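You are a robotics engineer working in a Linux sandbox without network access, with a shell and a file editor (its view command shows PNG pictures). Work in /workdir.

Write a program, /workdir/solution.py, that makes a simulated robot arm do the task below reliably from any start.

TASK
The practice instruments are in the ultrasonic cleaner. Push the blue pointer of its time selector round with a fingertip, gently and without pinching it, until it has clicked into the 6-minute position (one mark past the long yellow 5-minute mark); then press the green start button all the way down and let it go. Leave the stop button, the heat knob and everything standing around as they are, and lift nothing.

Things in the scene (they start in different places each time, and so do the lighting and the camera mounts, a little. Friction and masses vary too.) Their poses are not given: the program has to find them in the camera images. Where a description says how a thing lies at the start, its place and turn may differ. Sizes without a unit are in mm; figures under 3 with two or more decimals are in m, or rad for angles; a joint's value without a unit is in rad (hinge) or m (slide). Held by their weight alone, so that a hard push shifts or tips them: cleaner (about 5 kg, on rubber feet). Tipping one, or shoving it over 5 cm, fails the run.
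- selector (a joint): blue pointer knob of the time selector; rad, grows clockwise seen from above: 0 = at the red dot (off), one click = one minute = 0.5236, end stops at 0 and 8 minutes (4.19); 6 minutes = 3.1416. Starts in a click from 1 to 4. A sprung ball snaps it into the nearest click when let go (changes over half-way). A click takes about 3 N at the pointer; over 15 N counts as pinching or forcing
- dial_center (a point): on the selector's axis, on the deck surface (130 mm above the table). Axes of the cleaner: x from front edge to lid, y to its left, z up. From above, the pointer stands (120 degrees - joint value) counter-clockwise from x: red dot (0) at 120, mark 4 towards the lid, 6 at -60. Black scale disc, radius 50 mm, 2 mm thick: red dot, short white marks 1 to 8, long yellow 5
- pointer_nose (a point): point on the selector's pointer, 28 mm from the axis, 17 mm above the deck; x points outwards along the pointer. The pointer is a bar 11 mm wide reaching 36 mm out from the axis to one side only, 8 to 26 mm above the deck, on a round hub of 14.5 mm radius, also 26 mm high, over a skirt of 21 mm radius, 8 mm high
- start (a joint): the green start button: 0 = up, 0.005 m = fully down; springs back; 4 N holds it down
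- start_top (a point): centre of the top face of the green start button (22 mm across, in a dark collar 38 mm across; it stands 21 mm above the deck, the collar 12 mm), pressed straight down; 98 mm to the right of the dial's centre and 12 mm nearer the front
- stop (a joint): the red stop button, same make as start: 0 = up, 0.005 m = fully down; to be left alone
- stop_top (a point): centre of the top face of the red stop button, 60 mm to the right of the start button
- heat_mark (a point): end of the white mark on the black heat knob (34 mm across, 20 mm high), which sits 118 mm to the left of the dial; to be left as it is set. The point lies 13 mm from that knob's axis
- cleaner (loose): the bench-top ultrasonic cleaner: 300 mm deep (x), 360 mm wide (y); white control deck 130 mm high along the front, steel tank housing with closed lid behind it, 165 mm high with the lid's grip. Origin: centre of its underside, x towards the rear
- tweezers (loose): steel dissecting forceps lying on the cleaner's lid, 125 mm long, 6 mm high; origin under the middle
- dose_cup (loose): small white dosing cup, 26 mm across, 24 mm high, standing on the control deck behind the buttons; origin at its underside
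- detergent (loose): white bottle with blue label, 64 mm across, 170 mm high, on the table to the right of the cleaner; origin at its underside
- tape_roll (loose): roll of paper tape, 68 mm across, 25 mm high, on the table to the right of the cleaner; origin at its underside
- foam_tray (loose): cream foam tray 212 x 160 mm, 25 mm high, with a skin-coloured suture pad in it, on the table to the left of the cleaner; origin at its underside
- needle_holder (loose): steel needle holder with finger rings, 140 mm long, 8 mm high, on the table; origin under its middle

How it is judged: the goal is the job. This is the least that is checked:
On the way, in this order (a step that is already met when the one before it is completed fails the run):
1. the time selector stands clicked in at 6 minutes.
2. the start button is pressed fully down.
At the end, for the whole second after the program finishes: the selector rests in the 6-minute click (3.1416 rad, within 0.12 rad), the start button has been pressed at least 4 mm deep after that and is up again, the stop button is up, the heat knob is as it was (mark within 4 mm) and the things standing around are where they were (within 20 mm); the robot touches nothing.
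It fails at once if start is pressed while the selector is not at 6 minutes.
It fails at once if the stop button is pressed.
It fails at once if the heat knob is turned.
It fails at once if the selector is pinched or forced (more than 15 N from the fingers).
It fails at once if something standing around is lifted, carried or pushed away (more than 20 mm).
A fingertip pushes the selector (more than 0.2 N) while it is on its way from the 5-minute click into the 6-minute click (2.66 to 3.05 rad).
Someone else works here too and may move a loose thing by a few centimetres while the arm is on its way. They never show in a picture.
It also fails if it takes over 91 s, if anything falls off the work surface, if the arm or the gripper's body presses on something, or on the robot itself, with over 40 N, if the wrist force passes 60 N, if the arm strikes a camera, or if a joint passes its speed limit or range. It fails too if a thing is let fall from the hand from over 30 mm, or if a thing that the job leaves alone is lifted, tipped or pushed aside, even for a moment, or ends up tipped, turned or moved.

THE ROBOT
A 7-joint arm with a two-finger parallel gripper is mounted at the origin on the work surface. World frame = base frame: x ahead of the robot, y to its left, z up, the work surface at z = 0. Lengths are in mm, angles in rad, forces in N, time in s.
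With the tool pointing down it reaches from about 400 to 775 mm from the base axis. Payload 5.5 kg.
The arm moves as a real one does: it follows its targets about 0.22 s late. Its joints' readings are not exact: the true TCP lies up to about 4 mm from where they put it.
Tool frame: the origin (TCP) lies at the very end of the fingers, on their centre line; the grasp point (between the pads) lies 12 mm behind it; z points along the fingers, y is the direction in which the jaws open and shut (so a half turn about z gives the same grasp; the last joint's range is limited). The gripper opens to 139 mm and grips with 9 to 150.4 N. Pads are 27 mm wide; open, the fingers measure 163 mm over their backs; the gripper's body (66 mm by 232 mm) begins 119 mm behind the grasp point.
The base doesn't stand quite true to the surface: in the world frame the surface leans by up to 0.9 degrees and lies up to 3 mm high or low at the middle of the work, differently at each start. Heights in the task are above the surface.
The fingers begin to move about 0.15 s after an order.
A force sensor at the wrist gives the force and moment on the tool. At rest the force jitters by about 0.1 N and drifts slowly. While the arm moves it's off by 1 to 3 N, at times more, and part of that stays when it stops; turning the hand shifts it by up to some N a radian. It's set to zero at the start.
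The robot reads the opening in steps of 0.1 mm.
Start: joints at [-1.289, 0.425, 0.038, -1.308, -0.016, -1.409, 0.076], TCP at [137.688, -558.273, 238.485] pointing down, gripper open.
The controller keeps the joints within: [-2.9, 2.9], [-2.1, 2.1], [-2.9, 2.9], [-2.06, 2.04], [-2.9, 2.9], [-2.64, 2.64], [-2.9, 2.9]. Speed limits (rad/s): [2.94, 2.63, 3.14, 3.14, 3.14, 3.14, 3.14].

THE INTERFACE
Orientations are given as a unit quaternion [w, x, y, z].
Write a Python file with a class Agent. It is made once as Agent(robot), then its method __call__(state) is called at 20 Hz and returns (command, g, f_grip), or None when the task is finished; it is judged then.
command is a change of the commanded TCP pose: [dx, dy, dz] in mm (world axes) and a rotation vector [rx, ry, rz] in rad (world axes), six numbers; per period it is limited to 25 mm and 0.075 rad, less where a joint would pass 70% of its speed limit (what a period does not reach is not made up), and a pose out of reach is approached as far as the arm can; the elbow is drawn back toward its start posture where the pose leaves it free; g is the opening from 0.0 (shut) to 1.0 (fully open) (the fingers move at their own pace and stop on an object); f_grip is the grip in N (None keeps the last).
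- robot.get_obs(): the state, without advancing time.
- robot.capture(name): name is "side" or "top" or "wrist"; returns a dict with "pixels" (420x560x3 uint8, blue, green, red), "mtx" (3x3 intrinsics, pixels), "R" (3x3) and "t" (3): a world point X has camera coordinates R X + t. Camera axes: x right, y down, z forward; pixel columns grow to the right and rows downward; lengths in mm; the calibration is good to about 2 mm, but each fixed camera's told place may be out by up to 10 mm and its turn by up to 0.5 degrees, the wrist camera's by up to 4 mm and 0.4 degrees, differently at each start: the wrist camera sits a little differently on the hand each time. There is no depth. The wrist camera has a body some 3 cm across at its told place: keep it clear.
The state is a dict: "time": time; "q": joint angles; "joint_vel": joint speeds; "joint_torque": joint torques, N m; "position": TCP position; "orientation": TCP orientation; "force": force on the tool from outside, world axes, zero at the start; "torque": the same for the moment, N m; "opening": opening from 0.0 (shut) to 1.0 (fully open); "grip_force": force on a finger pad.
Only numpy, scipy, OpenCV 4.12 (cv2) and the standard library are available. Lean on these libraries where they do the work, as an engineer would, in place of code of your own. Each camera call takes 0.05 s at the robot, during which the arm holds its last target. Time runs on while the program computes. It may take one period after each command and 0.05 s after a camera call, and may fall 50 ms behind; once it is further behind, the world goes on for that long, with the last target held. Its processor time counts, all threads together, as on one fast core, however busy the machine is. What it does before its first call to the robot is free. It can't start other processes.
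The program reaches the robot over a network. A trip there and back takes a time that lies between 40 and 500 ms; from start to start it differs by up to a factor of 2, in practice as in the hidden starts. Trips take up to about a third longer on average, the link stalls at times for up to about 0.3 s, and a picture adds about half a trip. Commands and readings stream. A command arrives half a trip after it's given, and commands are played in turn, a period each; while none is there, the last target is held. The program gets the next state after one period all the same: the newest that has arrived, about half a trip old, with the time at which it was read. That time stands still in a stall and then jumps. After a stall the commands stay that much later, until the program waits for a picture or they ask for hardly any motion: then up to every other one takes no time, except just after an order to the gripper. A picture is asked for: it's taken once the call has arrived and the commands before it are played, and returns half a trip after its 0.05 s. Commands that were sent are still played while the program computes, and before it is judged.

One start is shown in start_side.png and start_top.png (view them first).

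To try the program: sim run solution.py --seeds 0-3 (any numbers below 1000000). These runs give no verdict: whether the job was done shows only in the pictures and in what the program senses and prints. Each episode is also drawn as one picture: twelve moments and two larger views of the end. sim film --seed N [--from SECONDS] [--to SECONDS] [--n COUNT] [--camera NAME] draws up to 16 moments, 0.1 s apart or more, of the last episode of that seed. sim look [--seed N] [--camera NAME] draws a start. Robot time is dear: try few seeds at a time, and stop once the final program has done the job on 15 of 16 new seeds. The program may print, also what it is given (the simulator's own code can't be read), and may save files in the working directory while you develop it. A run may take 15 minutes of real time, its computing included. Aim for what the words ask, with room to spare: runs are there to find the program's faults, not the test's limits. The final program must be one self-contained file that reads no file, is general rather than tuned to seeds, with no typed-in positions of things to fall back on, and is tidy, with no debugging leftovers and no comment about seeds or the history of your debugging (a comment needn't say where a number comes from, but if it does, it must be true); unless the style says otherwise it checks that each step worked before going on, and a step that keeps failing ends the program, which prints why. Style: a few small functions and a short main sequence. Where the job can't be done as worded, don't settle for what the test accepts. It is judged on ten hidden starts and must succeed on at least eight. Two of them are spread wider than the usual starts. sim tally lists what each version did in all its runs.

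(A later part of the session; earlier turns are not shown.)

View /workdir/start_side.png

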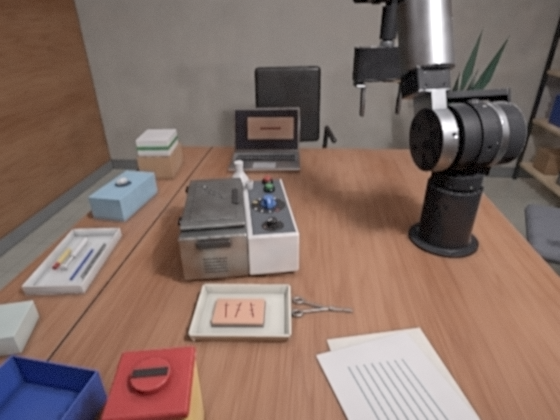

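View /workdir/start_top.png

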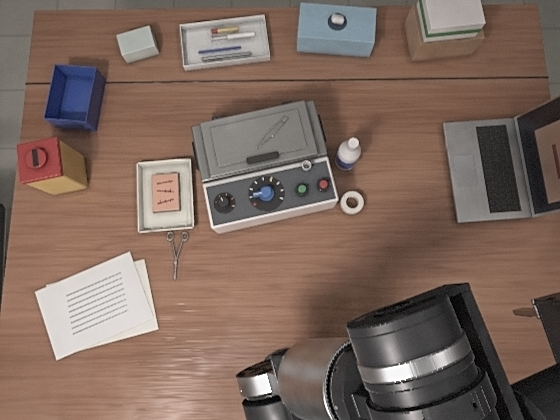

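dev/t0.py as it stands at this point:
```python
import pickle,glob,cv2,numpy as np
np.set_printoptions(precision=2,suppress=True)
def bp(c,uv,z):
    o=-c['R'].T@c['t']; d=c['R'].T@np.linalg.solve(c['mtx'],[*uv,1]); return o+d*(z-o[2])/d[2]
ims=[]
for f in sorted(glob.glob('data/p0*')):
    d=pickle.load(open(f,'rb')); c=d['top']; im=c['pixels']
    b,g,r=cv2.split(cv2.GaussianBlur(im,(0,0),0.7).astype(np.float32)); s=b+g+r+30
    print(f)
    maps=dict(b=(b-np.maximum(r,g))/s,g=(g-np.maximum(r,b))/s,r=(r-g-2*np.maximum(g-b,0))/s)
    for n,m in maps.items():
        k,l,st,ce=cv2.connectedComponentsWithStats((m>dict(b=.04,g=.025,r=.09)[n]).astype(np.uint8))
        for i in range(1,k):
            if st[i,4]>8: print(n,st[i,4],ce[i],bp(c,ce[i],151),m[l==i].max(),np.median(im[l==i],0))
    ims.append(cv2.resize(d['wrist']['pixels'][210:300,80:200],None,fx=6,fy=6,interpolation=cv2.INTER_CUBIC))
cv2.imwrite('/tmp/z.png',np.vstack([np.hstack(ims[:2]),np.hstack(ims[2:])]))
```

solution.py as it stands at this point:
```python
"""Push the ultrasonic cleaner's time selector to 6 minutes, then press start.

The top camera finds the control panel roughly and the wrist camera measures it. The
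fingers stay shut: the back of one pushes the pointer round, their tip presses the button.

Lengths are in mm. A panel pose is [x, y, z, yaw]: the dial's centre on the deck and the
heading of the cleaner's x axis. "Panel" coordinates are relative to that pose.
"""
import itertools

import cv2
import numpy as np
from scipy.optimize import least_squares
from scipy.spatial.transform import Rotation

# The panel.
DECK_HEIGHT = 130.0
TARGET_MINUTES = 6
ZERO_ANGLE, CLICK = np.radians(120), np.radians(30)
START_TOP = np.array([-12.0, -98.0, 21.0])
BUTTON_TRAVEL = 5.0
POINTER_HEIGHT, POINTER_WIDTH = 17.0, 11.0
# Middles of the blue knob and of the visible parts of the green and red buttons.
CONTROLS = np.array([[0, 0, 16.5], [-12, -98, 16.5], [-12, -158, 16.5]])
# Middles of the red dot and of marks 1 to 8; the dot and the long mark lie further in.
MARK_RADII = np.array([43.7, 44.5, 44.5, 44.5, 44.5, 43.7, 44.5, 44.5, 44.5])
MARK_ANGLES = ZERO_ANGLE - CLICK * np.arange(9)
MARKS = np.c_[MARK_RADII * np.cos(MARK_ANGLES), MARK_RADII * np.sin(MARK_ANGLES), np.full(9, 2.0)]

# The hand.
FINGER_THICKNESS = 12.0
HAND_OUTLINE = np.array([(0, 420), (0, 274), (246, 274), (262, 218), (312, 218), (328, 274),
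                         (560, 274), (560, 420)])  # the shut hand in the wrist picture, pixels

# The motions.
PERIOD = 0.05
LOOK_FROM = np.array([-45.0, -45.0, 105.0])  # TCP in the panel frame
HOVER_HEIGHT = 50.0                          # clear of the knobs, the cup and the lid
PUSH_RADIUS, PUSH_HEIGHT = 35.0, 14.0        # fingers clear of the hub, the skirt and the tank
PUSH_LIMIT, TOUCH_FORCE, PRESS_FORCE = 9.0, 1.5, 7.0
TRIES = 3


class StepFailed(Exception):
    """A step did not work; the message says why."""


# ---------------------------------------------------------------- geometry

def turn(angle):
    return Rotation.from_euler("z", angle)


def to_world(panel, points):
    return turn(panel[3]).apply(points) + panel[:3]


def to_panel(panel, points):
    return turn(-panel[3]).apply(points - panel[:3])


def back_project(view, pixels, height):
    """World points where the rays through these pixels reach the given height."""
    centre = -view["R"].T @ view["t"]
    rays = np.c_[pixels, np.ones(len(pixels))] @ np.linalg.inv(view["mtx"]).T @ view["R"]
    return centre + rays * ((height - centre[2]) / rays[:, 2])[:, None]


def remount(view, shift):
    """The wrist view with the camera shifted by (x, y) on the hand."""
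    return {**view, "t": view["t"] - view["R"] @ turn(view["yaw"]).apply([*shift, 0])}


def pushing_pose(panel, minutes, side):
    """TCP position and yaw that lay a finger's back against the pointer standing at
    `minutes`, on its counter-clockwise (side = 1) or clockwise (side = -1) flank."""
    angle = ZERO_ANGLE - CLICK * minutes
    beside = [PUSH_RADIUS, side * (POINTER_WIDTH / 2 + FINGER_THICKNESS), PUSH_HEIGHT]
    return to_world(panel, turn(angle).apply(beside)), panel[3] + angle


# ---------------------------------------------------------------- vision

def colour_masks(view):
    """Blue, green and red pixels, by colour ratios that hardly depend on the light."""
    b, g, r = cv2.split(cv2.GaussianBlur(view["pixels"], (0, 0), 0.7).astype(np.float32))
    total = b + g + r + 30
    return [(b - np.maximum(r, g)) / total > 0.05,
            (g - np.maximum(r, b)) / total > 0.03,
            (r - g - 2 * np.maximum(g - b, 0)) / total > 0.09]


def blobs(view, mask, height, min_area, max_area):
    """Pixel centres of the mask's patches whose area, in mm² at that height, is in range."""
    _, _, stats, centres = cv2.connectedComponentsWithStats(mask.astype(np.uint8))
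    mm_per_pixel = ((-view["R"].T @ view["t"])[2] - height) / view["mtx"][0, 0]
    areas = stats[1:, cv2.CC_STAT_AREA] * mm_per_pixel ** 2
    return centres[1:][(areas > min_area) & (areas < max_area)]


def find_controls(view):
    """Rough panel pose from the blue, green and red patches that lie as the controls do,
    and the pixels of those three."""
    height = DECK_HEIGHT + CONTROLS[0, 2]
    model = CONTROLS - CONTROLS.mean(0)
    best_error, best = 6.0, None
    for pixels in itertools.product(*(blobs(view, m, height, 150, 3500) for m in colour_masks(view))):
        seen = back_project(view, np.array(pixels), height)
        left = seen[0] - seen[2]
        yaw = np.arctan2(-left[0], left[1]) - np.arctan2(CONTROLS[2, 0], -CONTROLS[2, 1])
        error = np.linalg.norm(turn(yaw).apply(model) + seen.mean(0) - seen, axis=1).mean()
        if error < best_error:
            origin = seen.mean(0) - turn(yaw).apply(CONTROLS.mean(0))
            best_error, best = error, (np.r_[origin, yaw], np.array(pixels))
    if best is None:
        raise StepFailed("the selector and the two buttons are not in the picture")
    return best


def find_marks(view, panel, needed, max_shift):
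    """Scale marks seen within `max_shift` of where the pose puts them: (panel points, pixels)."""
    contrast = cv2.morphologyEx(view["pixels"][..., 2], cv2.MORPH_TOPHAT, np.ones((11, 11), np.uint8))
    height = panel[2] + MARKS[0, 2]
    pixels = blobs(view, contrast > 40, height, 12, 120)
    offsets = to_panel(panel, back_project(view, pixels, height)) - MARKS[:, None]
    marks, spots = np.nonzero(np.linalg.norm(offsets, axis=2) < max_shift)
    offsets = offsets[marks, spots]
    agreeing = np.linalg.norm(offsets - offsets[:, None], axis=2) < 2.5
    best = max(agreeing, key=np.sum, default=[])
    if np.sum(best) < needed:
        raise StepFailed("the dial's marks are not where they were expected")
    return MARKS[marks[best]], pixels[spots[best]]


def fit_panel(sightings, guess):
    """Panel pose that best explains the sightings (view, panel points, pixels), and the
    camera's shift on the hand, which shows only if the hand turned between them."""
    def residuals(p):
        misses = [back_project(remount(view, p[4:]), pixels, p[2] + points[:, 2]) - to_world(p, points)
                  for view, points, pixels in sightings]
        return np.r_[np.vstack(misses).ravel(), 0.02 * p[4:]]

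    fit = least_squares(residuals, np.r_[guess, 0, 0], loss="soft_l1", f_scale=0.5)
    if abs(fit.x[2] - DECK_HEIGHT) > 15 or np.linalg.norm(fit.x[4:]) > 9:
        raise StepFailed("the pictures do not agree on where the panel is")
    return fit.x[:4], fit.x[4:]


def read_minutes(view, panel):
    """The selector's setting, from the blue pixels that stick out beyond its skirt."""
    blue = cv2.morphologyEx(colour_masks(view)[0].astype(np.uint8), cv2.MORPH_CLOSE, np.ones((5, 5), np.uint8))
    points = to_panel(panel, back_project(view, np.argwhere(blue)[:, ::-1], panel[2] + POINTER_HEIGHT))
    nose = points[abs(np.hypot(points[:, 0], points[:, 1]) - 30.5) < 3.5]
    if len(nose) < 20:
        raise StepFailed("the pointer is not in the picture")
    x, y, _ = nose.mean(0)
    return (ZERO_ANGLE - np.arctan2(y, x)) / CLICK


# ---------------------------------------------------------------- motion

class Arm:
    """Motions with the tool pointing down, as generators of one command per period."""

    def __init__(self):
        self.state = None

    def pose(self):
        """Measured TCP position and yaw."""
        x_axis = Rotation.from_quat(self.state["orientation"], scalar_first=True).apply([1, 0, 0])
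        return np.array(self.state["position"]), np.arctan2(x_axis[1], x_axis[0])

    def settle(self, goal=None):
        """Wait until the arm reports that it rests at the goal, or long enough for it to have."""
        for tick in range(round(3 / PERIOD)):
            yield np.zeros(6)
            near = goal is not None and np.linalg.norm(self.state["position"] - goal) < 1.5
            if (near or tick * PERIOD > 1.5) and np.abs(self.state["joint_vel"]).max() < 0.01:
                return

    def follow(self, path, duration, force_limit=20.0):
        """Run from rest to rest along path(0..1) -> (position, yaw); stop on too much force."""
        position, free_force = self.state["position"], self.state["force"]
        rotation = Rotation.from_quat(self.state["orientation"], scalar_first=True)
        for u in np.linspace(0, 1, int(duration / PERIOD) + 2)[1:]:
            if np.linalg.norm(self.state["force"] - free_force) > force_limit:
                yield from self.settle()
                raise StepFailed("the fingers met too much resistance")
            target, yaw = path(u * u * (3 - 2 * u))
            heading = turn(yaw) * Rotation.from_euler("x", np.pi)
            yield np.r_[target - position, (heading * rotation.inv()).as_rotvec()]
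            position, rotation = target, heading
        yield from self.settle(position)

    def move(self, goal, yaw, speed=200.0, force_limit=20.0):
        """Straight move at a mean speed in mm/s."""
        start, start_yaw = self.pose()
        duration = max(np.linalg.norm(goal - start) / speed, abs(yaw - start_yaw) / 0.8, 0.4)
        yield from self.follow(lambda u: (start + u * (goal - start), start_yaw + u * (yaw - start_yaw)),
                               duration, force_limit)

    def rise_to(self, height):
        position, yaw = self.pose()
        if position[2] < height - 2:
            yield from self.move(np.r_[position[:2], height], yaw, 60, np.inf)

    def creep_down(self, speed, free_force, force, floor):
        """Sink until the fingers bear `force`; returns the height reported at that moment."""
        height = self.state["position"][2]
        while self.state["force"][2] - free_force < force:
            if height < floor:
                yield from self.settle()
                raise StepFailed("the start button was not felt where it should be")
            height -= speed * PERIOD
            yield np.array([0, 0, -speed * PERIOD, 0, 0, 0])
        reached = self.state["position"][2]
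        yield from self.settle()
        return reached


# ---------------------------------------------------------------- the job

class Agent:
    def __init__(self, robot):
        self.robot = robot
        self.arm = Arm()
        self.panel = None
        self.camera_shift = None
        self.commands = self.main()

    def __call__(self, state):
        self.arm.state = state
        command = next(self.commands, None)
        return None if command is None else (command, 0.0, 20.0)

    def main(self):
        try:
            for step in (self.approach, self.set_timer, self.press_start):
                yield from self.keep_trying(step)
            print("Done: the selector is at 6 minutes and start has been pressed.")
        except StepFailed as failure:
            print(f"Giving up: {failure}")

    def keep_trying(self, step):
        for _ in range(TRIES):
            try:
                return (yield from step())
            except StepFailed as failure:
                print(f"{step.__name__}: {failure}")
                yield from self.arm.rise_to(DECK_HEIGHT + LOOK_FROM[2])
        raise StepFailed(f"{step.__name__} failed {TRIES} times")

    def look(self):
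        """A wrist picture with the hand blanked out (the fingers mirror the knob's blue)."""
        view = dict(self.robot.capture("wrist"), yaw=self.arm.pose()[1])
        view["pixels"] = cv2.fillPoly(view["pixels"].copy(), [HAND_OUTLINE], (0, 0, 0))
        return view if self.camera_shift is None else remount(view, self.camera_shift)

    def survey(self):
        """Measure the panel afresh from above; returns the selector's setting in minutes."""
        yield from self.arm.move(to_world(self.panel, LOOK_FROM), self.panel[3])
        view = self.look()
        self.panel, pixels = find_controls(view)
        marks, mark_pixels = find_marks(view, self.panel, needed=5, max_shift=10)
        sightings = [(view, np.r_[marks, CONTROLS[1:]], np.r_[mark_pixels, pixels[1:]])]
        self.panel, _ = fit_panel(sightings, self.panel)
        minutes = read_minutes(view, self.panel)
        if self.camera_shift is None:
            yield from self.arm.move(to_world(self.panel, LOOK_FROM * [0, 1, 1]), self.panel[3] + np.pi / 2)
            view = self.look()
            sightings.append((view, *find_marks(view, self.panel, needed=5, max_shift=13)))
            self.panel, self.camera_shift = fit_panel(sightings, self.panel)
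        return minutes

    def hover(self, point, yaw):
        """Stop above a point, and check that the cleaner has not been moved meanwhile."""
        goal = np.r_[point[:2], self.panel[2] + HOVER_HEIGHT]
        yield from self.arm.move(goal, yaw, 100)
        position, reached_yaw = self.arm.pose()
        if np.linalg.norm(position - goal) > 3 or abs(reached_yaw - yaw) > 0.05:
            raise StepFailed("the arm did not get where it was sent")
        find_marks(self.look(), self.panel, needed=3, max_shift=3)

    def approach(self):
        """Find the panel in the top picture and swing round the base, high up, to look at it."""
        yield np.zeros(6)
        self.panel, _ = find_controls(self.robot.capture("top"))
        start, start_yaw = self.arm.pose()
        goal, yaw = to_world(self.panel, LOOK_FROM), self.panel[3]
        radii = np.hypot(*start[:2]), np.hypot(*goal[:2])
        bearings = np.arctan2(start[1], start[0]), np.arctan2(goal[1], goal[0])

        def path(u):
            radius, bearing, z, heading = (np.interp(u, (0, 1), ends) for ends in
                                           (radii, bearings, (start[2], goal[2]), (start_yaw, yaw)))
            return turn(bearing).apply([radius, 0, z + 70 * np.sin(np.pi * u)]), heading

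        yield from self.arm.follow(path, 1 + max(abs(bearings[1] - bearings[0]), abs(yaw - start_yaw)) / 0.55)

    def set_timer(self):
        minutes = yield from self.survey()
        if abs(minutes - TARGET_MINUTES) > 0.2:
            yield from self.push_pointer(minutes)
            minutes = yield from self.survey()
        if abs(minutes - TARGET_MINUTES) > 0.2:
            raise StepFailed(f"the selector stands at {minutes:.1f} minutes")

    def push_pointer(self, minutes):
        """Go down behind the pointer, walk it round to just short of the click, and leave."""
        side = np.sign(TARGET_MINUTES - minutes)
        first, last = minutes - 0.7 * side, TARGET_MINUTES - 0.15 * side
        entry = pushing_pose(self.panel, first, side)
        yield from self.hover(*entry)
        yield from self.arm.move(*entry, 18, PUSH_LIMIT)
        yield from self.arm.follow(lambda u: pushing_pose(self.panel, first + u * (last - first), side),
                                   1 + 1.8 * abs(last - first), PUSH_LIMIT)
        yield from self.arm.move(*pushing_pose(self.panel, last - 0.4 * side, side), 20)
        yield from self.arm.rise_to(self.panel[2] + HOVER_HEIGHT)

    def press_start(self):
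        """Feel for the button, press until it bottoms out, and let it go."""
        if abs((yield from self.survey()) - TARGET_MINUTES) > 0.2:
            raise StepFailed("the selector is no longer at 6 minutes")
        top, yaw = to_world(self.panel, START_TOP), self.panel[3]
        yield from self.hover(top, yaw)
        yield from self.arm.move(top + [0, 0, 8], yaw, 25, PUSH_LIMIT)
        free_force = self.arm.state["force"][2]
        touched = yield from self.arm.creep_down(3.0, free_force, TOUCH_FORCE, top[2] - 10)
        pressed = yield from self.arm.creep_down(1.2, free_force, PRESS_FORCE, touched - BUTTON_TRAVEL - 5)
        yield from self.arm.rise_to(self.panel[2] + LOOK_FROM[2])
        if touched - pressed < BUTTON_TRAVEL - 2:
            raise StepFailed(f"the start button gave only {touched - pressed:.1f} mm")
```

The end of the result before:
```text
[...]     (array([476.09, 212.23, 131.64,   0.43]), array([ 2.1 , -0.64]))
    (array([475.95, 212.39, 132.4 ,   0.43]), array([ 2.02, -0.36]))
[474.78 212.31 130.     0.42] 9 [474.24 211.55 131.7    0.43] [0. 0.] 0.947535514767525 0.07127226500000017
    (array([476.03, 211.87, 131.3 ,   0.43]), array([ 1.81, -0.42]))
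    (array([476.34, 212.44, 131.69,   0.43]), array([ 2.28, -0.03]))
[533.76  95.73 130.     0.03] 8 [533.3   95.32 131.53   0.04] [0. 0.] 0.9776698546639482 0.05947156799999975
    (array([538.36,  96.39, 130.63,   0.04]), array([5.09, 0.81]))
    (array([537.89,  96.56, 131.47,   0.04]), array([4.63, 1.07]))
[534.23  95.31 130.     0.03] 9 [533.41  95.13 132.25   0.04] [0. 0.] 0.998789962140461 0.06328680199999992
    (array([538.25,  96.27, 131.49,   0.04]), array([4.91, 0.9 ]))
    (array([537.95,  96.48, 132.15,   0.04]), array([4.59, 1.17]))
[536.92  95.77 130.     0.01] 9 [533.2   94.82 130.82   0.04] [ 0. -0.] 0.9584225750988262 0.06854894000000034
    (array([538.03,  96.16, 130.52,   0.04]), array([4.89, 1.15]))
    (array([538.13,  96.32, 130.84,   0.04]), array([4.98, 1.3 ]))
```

```bash
cd /workdir; cat solution.py dev/tail.py > dev/logged.py; sim run dev/logged.py --seeds 0-1
cat > dev/plot.py <<'E'
import sys,pickle,cv2,numpy as np
L=pickle.load(open(sys.argv[1],'rb')); S=L['st']
t=np.array([s['time'] for s in S]); F=np.array([s['force'] for s in S]); P=np.array([s['position'] for s in S])
W=1600; im=np.full((700,W,3),255,np.uint8); X=t/t[-1]*(W-1)
for v in range(-10,21,5): cv2.line(im,(0,int(300-v*14)),(W,int(300-v*14)),(200,200,200)); cv2.putText(im,str(v),(0,int(300-v*14)),0,.4,(0,0,0))
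for s in range(0,int(t[-1]),5): cv2.putText(im,str(s),(int(s/t[-1]*W),690),0,.4,(0,0,0))
for k,c in enumerate([(0,0,255),(0,160,0),(255,0,0)]): cv2.polylines(im,[np.c_[X,300-F[:,k]*14].astype(np.int32)],False,c)
cv2.polylines(im,[np.c_[X,680-(P[:,2]-130)*1.5].astype(np.int32)],False,(0,0,0))
I=[c['pixels'][:300,80:480] for n,i,c in L['img'] if n=='wrist'][:8]; I+=[I[0]*0]*(8-len(I))
cv2.imwrite('/tmp/z.png',np.vstack([im,np.hstack(I[:4]),np.hstack(I[4:])]))
E
```

```text
seed 0: ran (58.07 s)
  peaks (forces smoothed over 0.04 s; joint_speed as a share of its limit): {'wrist_N': 14.29, 'joint_speed': 0.36}
  printed:
    fit [10] [520.22 178.59 137.16  -0.02] [-0. -0.]
    minutes 2.001
    fit [10, 9] [524.8  178.5  136.25  -0.02] [ 4.65 -0.05]
    hover 4 [ 0.96 -0.29  0.  ]
    fit [11] [524.86 178.55 137.16  -0.02] [0. 0.]
    minutes 6.002
    fit [11] [524.83 178.61 137.14  -0.02] [ 0. -0.]
    minutes 5.993
    hover 9 [-0.38 -0.35  0.  ]
    creep t=50.0 z=155.39 then z=153.91 f=2.3
    creep t=54.5 z=151.21 then z=151.05 f=13.3
    Done: the selector is at 6 minutes and start has been pressed.
    log 531_177 top [531.05 177.17 130.    -0.03] qmax [1.29 0.56 0.35 1.62 0.09 1.54 1.32]
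seed 1: ran (62.5 s)
  peaks (forces smoothed over 0.04 s; joint_speed as a share of its limit): {'wrist_N': 13.22, 'joint_speed': 0.38}
  printed:
    fit [11] [614.39  -7.83 131.85   0.14] [ 0. -0.]
    minutes 0.994
    fit [11, 9] [618.7  -10.42 130.83   0.14] [ 3.9 -3.3]
    hover 4 [0.66 0.27 0.  ]
    fit [11] [618.68 -10.64 132.09   0.14] [0. 0.]
    minutes 5.969
    fit [11] [618.6  -10.67 131.93   0.14] [-0.  0.]
    minutes 5.982
    hover 9 [-0.68 -0.41  0.  ]
    creep t=53.9 z=151.47 then z=149.90 f=2.5
    creep t=58.7 z=146.86 then z=146.73 f=12.6
    Done: the selector is at 6 minutes and start has been pressed.
    log 605_2 top [605.46   2.88 130.     0.15] qmax [1.29 0.69 0.35 1.44 0.13 1.57 1.99]
seed 0 drawn, picture: /workdir/pics/film_8_0.png
seed 1 drawn, picture: /workdir/pics/film_8_1.png
2 run
```

```bash
cd /workdir; python3 dev/plot.py data/r_605_2.pkl; python3 - <<'E'
import pickle,numpy as np
for f in ('605_2','531_177'):
    L=pickle.load(open('/workdir/data/r_%s.pkl'%f,'rb')); S=L['st']; c=np.cumsum(L['cmd'],0)[:,2]
    T=S[-1]['time']
    print(f,L['panel'][-1])
    for i,s in enumerate(S):
        if T-12<s['time']<T-1 and i%4==0: print('%.2f cmd %.2f z %.2f'%(s['time'],c[i]-c[-1]+S[-1]['position'][2],s['position'][2]),s['force'].round(1))
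E
```

View /tmp/z.png

View /workdir/pics/film_8_1.png

```text
605_2 [ 6.18597090e+02 -1.06702456e+01  1.31932012e+02  1.41546516e-01]
49.01 cmd 158.99 z 160.39 [0.7 2.  0.5]
49.20 cmd 158.39 z 160.23 [0.5 1.9 0.5]
49.39 cmd 157.79 z 159.93 [0.6 1.8 0.2]
49.59 cmd 157.19 z 159.35 [0.5 1.9 0.2]
49.81 cmd 156.59 z 158.72 [0.7 1.6 0.5]
49.98 cmd 155.99 z 158.22 [0.4 1.8 0.5]
50.19 cmd 155.39 z 157.57 [0.3 1.7 0.5]
50.39 cmd 154.79 z 156.98 [0.6 2.  0.9]
50.61 cmd 154.19 z 156.33 [0.8 1.6 1.1]
50.80 cmd 153.59 z 155.75 [0.7 1.8 0.9]
50.99 cmd 152.99 z 155.17 [0.6 2.  0.9]
51.19 cmd 152.39 z 154.58 [0.8 2.2 0.4]
51.40 cmd 151.79 z 153.95 [0.6 2.1 0.5]
51.59 cmd 151.19 z 153.37 [0.4 2.1 0.2]
51.81 cmd 150.59 z 152.72 [0.6 2.3 0.2]
51.99 cmd 149.99 z 152.18 [0.5 2.3 0.3]
52.19 cmd 149.39 z 151.63 [0.2 2.2 1.6]
52.38 cmd 149.39 z 151.08 [0.4 2.2 1.7]
52.58 cmd 149.39 z 150.43 [-0.   2.   2.2]
52.79 cmd 149.39 z 150.06 [-0.1  2.3  2.3]
53.00 cmd 149.39 z 150.01 [-0.2  2.3  2.5]
53.20 cmd 149.39 z 149.97 [-0.3  2.4  2.5]
53.40 cmd 149.39 z 149.96 [-0.2  2.3  2.5]
53.61 cmd 149.39 z 149.93 [-0.   2.3  2.7]
53.81 cmd 149.39 z 149.93 [0.1 2.2 2.6]
53.99 cmd 149.15 z 149.92 [0.4 2.2 2.5]
54.19 cmd 148.91 z 149.91 [0.7 2.  2.5]
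54.38 cmd 148.67 z 149.87 [0.2 2.1 2.5]
54.58 cmd 148.43 z 149.73 [-0.8  2.   2.6]
54.80 cmd 148.19 z 149.41 [-0.5  2.1  2.4]
55.01 cmd 147.95 z 149.13 [-0.5  2.4  2.6]
55.17 cmd 147.71 z 148.94 [-0.7  2.3  2.7]
55.40 cmd 147.47 z 148.65 [-0.7  2.4  3. ]
55.59 cmd 147.23 z 148.41 [-0.7  2.4  3.2]
55.79 cmd 146.99 z 148.20 [-0.7  2.4  3.2]
55.97 cmd 146.75 z 147.97 [-1.   2.6  3.4]
56.17 cmd 146.51 z 147.71 [-1.   2.5  3.4]
56.40 cmd 146.27 z 147.47 [-1.1  2.6  3.8]
56.55 cmd 146.03 z 147.28 [-1.   2.3  3.8]
56.78 cmd 145.79 z 146.99 [-1.1  2.3  3.7]
57.00 cmd 145.55 z 146.87 [-1.8  2.6  6.6]
57.19 cmd 145.49 z 146.83 [-2.2  3.2  8.6]
57.41 cmd 145.49 z 146.76 [-3.   3.5 11.3]
57.60 cmd 145.49 z 146.72 [-3.2  3.6 12.6]
57.77 cmd 145.49 z 146.73 [-3.3  3.7 12.6]
58.00 cmd 145.49 z 146.72 [-3.3  3.6 12.7]
58.18 cmd 145.49 z 146.72 [-3.3  3.6 12.7]
58.39 cmd 145.49 z 146.73 [-3.3  3.7 12.7]
58.60 cmd 145.49 z 146.75 [-3.3  3.7 12.8]
58.80 cmd 147.86 z 146.74 [-3.2  3.6 12.7]
58.98 cmd 157.21 z 146.74 [-3.3  3.6 12.6]
59.15 cmd 171.50 z 146.74 [-3.   3.5 12.6]
59.40 cmd 188.41 z 149.37 [2.2 2.  2.3]
59.60 cmd 205.61 z 158.58 [ 0.6  2.6 -0.5]
59.81 cmd 220.77 z 173.54 [ 0.5  2.4 -0.6]
531_177 [ 5.24828542e+02  1.78605510e+02  1.37142976e+02 -1.97692035e-02]
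44.56 cmd 164.76 z 165.76 [-2.6 -1.  -0. ]
44.75 cmd 164.16 z 165.51 [-2.9 -0.9 -0. ]
44.94 cmd 163.56 z 165.40 [-2.6 -1.  -0. ]
45.15 cmd 162.96 z 164.92 [-2.8 -1.4 -0.2]
45.35 cmd 162.36 z 164.34 [-2.7 -1.3 -0.1]
45.56 cmd 161.76 z 163.71 [-2.8 -1.5 -0.1]
45.75 cmd 161.16 z 163.15 [-2.7 -1.  -0. ]
45.93 cmd 160.56 z 162.69 [-2.7 -0.7  0.1]
46.16 cmd 159.96 z 162.07 [-2.6 -1.  -0.1]
46.33 cmd 159.36 z 161.54 [-2.8 -1.1 -0. ]
46.56 cmd 158.76 z 160.85 [-2.5 -1.3 -0. ]
46.75 cmd 158.16 z 160.29 [-2.6 -1.1 -0. ]
46.95 cmd 157.56 z 159.67 [-2.5 -1.  -0.1]
47.14 cmd 156.96 z 159.10 [-2.5 -0.8  0.2]
47.35 cmd 156.36 z 158.50 [-2.6 -0.9  0.2]
47.56 cmd 155.76 z 157.86 [-2.5 -1.  -0.1]
47.76 cmd 155.16 z 157.25 [-2.7 -1.   0.1]
47.95 cmd 154.56 z 156.70 [-2.3 -0.9  0.2]
48.16 cmd 153.96 z 156.09 [-2.9 -1.2  1.2]
48.35 cmd 153.36 z 155.55 [-2.9 -1.1  1.6]
48.55 cmd 153.36 z 154.92 [-3.  -1.1  2.1]
48.74 cmd 153.36 z 154.35 [-2.7 -0.8  2.2]
48.96 cmd 153.36 z 154.00 [-2.8 -0.7  2.6]
49.14 cmd 153.36 z 153.98 [-3.  -0.5  2.6]
49.36 cmd 153.36 z 153.95 [-2.7 -0.5  2.7]
49.56 cmd 153.36 z 153.92 [-2.6 -0.5  2.6]
49.74 cmd 153.36 z 153.90 [-2.4 -0.4  2.5]
49.94 cmd 153.36 z 153.90 [-2.3 -0.5  2.6]
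50.14 cmd 153.12 z 153.92 [-2.2 -0.4  2.6]
50.36 cmd 152.88 z 153.88 [-2.  -0.5  2.6]
50.52 cmd 152.64 z 153.84 [-2.7 -0.4  2.5]
50.73 cmd 152.40 z 153.55 [-2.8 -0.5  2.9]
50.95 cmd 152.16 z 153.31 [-2.7 -0.5  2.8]
51.16 cmd 151.92 z 153.09 [-2.9 -0.6  2.9]
51.35 cmd 151.68 z 152.84 [-2.7 -0.4  2.9]
51.55 cmd 151.44 z 152.60 [-2.7 -0.2  3.2]
51.76 cmd 151.20 z 152.34 [-2.8 -0.4  3.2]
51.96 cmd 150.96 z 152.09 [-2.8 -0.6  3. ]
52.16 cmd 150.72 z 151.85 [-2.8 -0.5  3.2]
52.35 cmd 150.48 z 151.62 [-2.8 -0.5  3.1]
52.55 cmd 150.24 z 151.40 [-2.7 -0.5  3.5]
52.76 cmd 150.00 z 151.26 [-3.3 -0.3  6.4]
52.95 cmd 149.94 z 151.16 [-4.  -0.3  9.1]
53.16 cmd 149.94 z 151.08 [-4.8 -0.1 12.3]
53.35 cmd 149.94 z 151.05 [-4.9  0.2 13.2]
53.56 cmd 149.94 z 151.04 [-5.1 -0.  13.4]
53.77 cmd 149.94 z 151.04 [-5.2  0.  13.4]
53.95 cmd 149.94 z 151.03 [-4.9  0.1 13.6]
54.16 cmd 149.94 z 151.05 [-5.1  0.2 13.6]
54.35 cmd 149.94 z 151.03 [-5.1  0.  13.8]
54.56 cmd 152.33 z 151.05 [-5.   0.1 13.7]
54.75 cmd 161.78 z 151.00 [-5.   0.1 13.8]
54.94 cmd 176.21 z 151.16 [-3.  -0.2  9.3]
55.16 cmd 193.29 z 157.89 [-2.5 -1.6 -0.8]
55.36 cmd 210.65 z 172.15 [-2.1 -1.8 -0. ]
```

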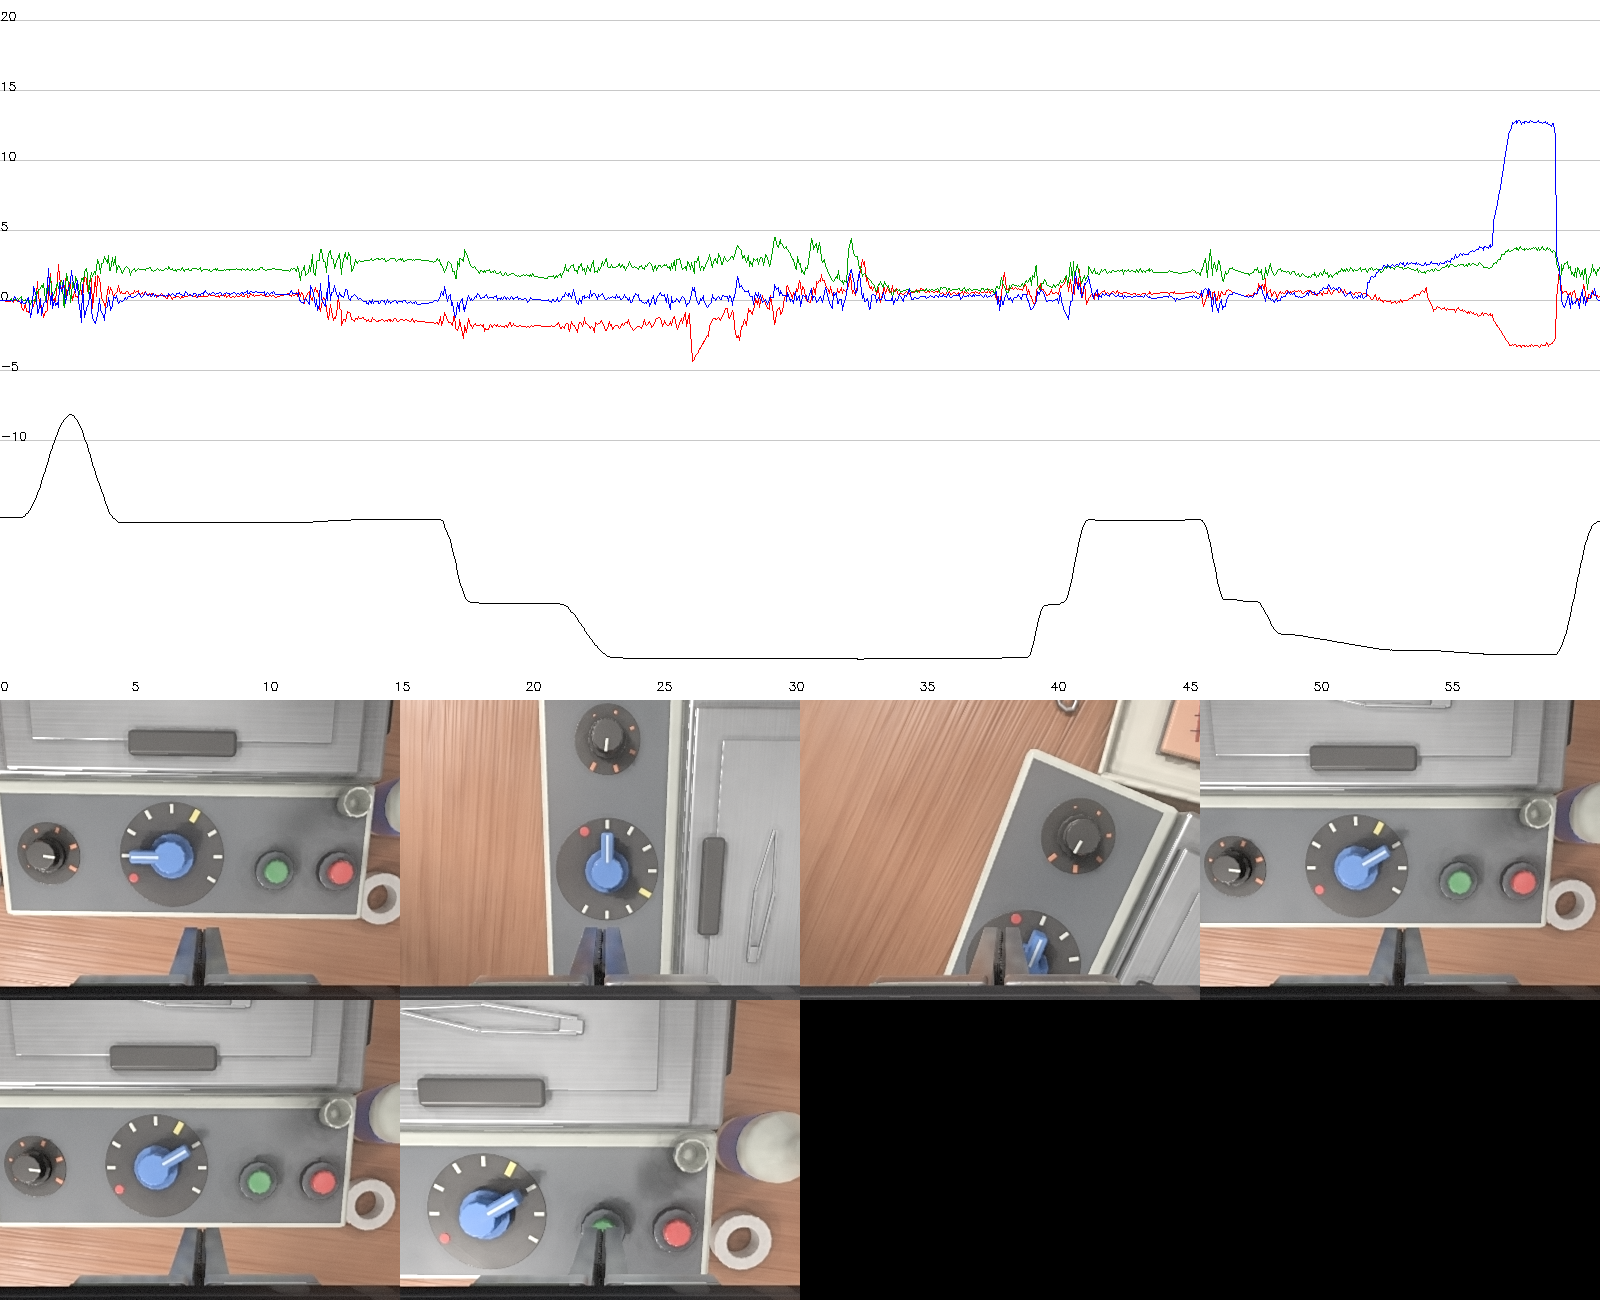

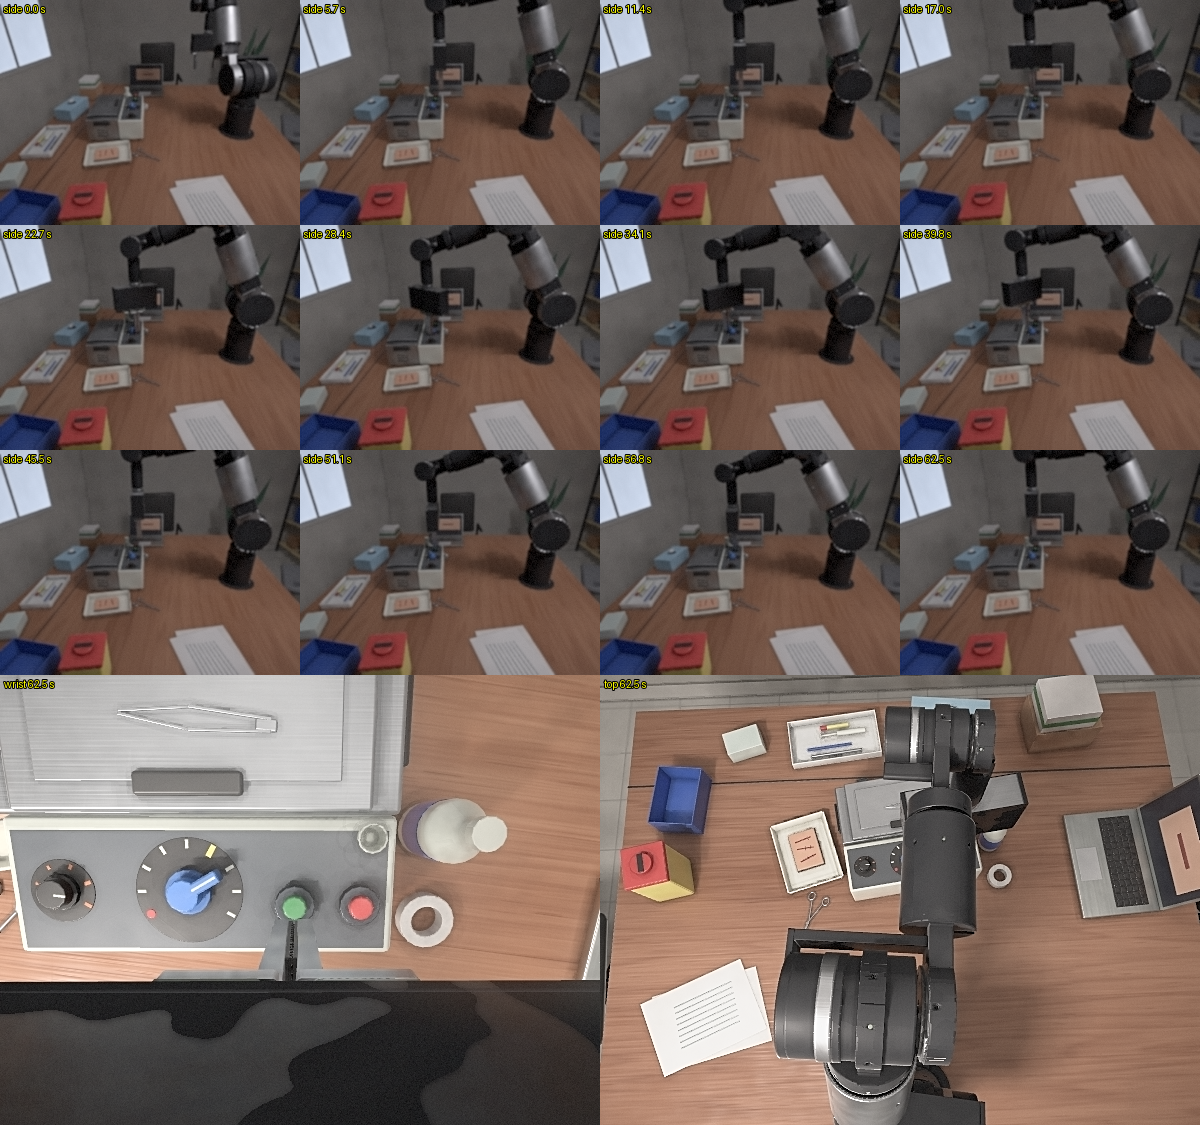

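```bash
cd /workdir; python3 - <<'E'
s=open('solution.py').read()
def rep(a,b):
    global s
    assert s.count(a)==1,a
    s=s.replace(a,b)
rep('''        for tick in range(round(3 / PERIOD)):
            yield np.zeros(6)
            near = goal is not None and np.linalg.norm(self.state["position"] - goal) < 1.5
            if (near or tick * PERIOD > 1.5) and np.abs(self.state["joint_vel"]).max() < 0.01:
                return
''','''        for tick in range(round(3 / PERIOD)):
            before = self.state
            yield np.zeros(6)
            position, elapsed = self.state["position"], self.state["time"] - before["time"]
            still = np.linalg.norm(position - before["position"]) < 2.0 * elapsed
            near = goal is not None and np.linalg.norm(position - goal) < 1.5
            if still and (near or tick * PERIOD > 1.2):
                return
''')
rep('''stop on too much force."""
        position, free_force =''','''stop if the force
        jumps from its running mean, which follows the sensor's drift as the hand turns."""
        position, mean_force =''')
rep('''            if np.linalg.norm(self.state["force"] - free_force) > force_limit:
''','''            jump = self.state["force"] - mean_force
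            mean_force = mean_force + 0.04 * jump
            if np.linalg.norm(jump) > force_limit:
''')
rep('''        duration = max(np.linalg.norm(goal - start) / speed, abs(yaw - start_yaw) / 0.8, 0.4)
        yield from self.follow(lambda u: (start + u * (goal - start), start_yaw + u * (yaw - start_yaw)),
                               duration, force_limit)
''','''        shift, swing = goal - start, yaw - start_yaw
        if np.linalg.norm(shift) > 2 or abs(swing) > 0.02:
            duration = max(np.linalg.norm(shift) / speed, abs(swing) / 0.8, 0.5)
            yield from self.follow(lambda u: (start + u * shift, start_yaw + u * swing), duration, force_limit)
''')
rep('''        if position[2] < height - 2:
            yield from self.move(np.r_[position[:2], height], yaw, 60, np.inf)
''','''        yield from self.move(np.r_[position[:2], max(height, position[2])], yaw, 60, np.inf)
''')
rep("= 9.0, 1.5, 7.0","= 8.0, 1.5, 7.0")
rep("(command, 0.0, 20.0)","(command, 0.0, 10.0)")
rep("BUTTON_TRAVEL = 5.0\n","")
rep("touched - BUTTON_TRAVEL - 5)","top[2] - 15)")
rep("if touched - pressed < BUTTON_TRAVEL - 2:","if touched - pressed < 2:")
open('solution.py','w').write(s)
E
mkdir -p data/tops; for i in $(seq 10 39); do f=$(sim look --seed $i --camera top | sed 's/picture: //'); mv $f data/tops/$i.png; done
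cat > dev/tops.py <<'E'
import sys,pickle,glob; sys.path.insert(0,'.')
from solution import *
np.set_printoptions(precision=3,suppress=True)
c=pickle.load(open(sorted(glob.glob('data/p0*'))[1],'rb'))['top']; I=[]
for f in sorted(glob.glob('data/tops/*')):
    v=dict(c,pixels=cv2.imread(f))
    b, g, r = cv2.split(cv2.GaussianBlur(v["pixels"], (0, 0), 0.7).astype(np.float32)); t=b+g+r+30
    M=[(b - np.maximum(r, g))/t,(g - np.maximum(r, b))/t,(r - g - 2 * np.maximum(g - b, 0))/t]
    try:
        p,px=find_controls(v); u=px.round().astype(int)
        print(f,p,np.array([m[y-1:y+2,x-1:x+2].mean() for m,(x,y) in zip(M,u)]),[int((m[y-10:y+11,x-10:x+11]).sum()*7.4) for m,(x,y) in zip(colour_masks(v),u)])
    except StepFailed as e: print(f,e)
    I.append(v['pixels'][70:290,130:430])
cv2.imwrite('/tmp/z.png',np.vstack([np.hstack(I[i:i+6]) for i in range(0,30,6)]))
E
python3 dev/tops.py
```

View /tmp/z.png

```text
data/tops/10.png [550.984  83.924 130.     -0.253] [0.103 0.066 0.16 ] [1598, 555, 525]
data/tops/11.png [473.658 -41.968 130.     -0.385] [0.101 0.078 0.165] [1613, 673, 599]
data/tops/12.png [569.624  34.585 130.     -0.024] [0.107 0.075 0.157] [1879, 666, 503]
data/tops/13.png [519.701 107.859 130.     -0.324] [0.099 0.066 0.174] [1517, 540, 621]
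data/tops/14.png [526.229  53.353 130.      0.036] [0.097 0.069 0.154] [1702, 555, 473]
data/tops/15.png the selector and the two buttons are not in the picture
data/tops/16.png [564.841  90.768 130.     -0.426] [0.106 0.066 0.172] [1731, 584, 629]
data/tops/17.png [611.566 -81.84  130.      0.145] [0.102 0.076 0.175] [1783, 688, 643]
data/tops/18.png [ 482.461 -126.459  130.      -0.129] [0.094 0.078 0.166] [1480, 740, 636]
data/tops/19.png [518.238  13.587 130.      0.064] [0.1   0.065 0.149] [1650, 547, 451]
data/tops/20.png [462.259  56.722 130.      0.192] [0.115 0.072 0.16 ] [1946, 651, 547]
data/tops/21.png [591.431 107.4   130.     -0.112] [0.075 0.055 0.149] [984, 325, 444]
data/tops/22.png [531.875  80.439 130.      0.371] [0.102 0.072 0.168] [1783, 555, 510]
data/tops/23.png [555.51   67.222 130.     -0.7  ] [0.102 0.065 0.145] [1605, 481, 429]
data/tops/24.png [459.207  86.031 130.     -0.011] [0.107 0.071 0.158] [1702, 584, 592]
data/tops/25.png [541.906  18.012 130.     -0.381] [0.098 0.058 0.147] [1494, 473, 466]
data/tops/26.png [477.272 117.451 130.      0.259] [0.11  0.071 0.181] [1724, 606, 643]
data/tops/27.png [485.365 -93.528 130.     -0.39 ] [0.102 0.071 0.181] [1642, 599, 688]
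data/tops/28.png [515.772  83.486 130.     -0.239] [0.105 0.062 0.167] [1679, 599, 547]
data/tops/29.png [527.666 -67.313 130.     -0.304] [0.101 0.08  0.191] [1746, 695, 717]
data/tops/30.png [620.3    -6.834 130.     -0.254] [0.105 0.066 0.167] [1628, 532, 584]
data/tops/31.png [590.683   6.237 130.      0.288] [0.103 0.063 0.166] [1554, 510, 606]
data/tops/32.png [525.246 173.303 130.      0.003] [0.096 0.076 0.176] [1687, 680, 666]
data/tops/33.png [560.291 -58.216 130.     -0.03 ] [0.111 0.079 0.171] [1983, 717, 592]
data/tops/34.png [537.206   0.321 130.     -0.484] [0.095 0.058 0.144] [1332, 377, 451]
data/tops/35.png [536.668 -35.757 130.     -0.109] [0.088 0.056 0.142] [1354, 333, 451]
data/tops/36.png [616.617 100.728 130.      0.342] [0.088 0.044 0.11 ] [1258, 236, 199]
data/tops/37.png [486.443 -59.11  130.     -0.249] [0.113 0.075 0.2  ] [1946, 695, 806]
data/tops/38.png [572.322  42.569 130.      0.462] [0.098 0.062 0.126] [1450, 458, 310]
data/tops/39.png [549.148 161.643 130.     -0.017] [0.1   0.065 0.165] [1517, 525, 495]
```

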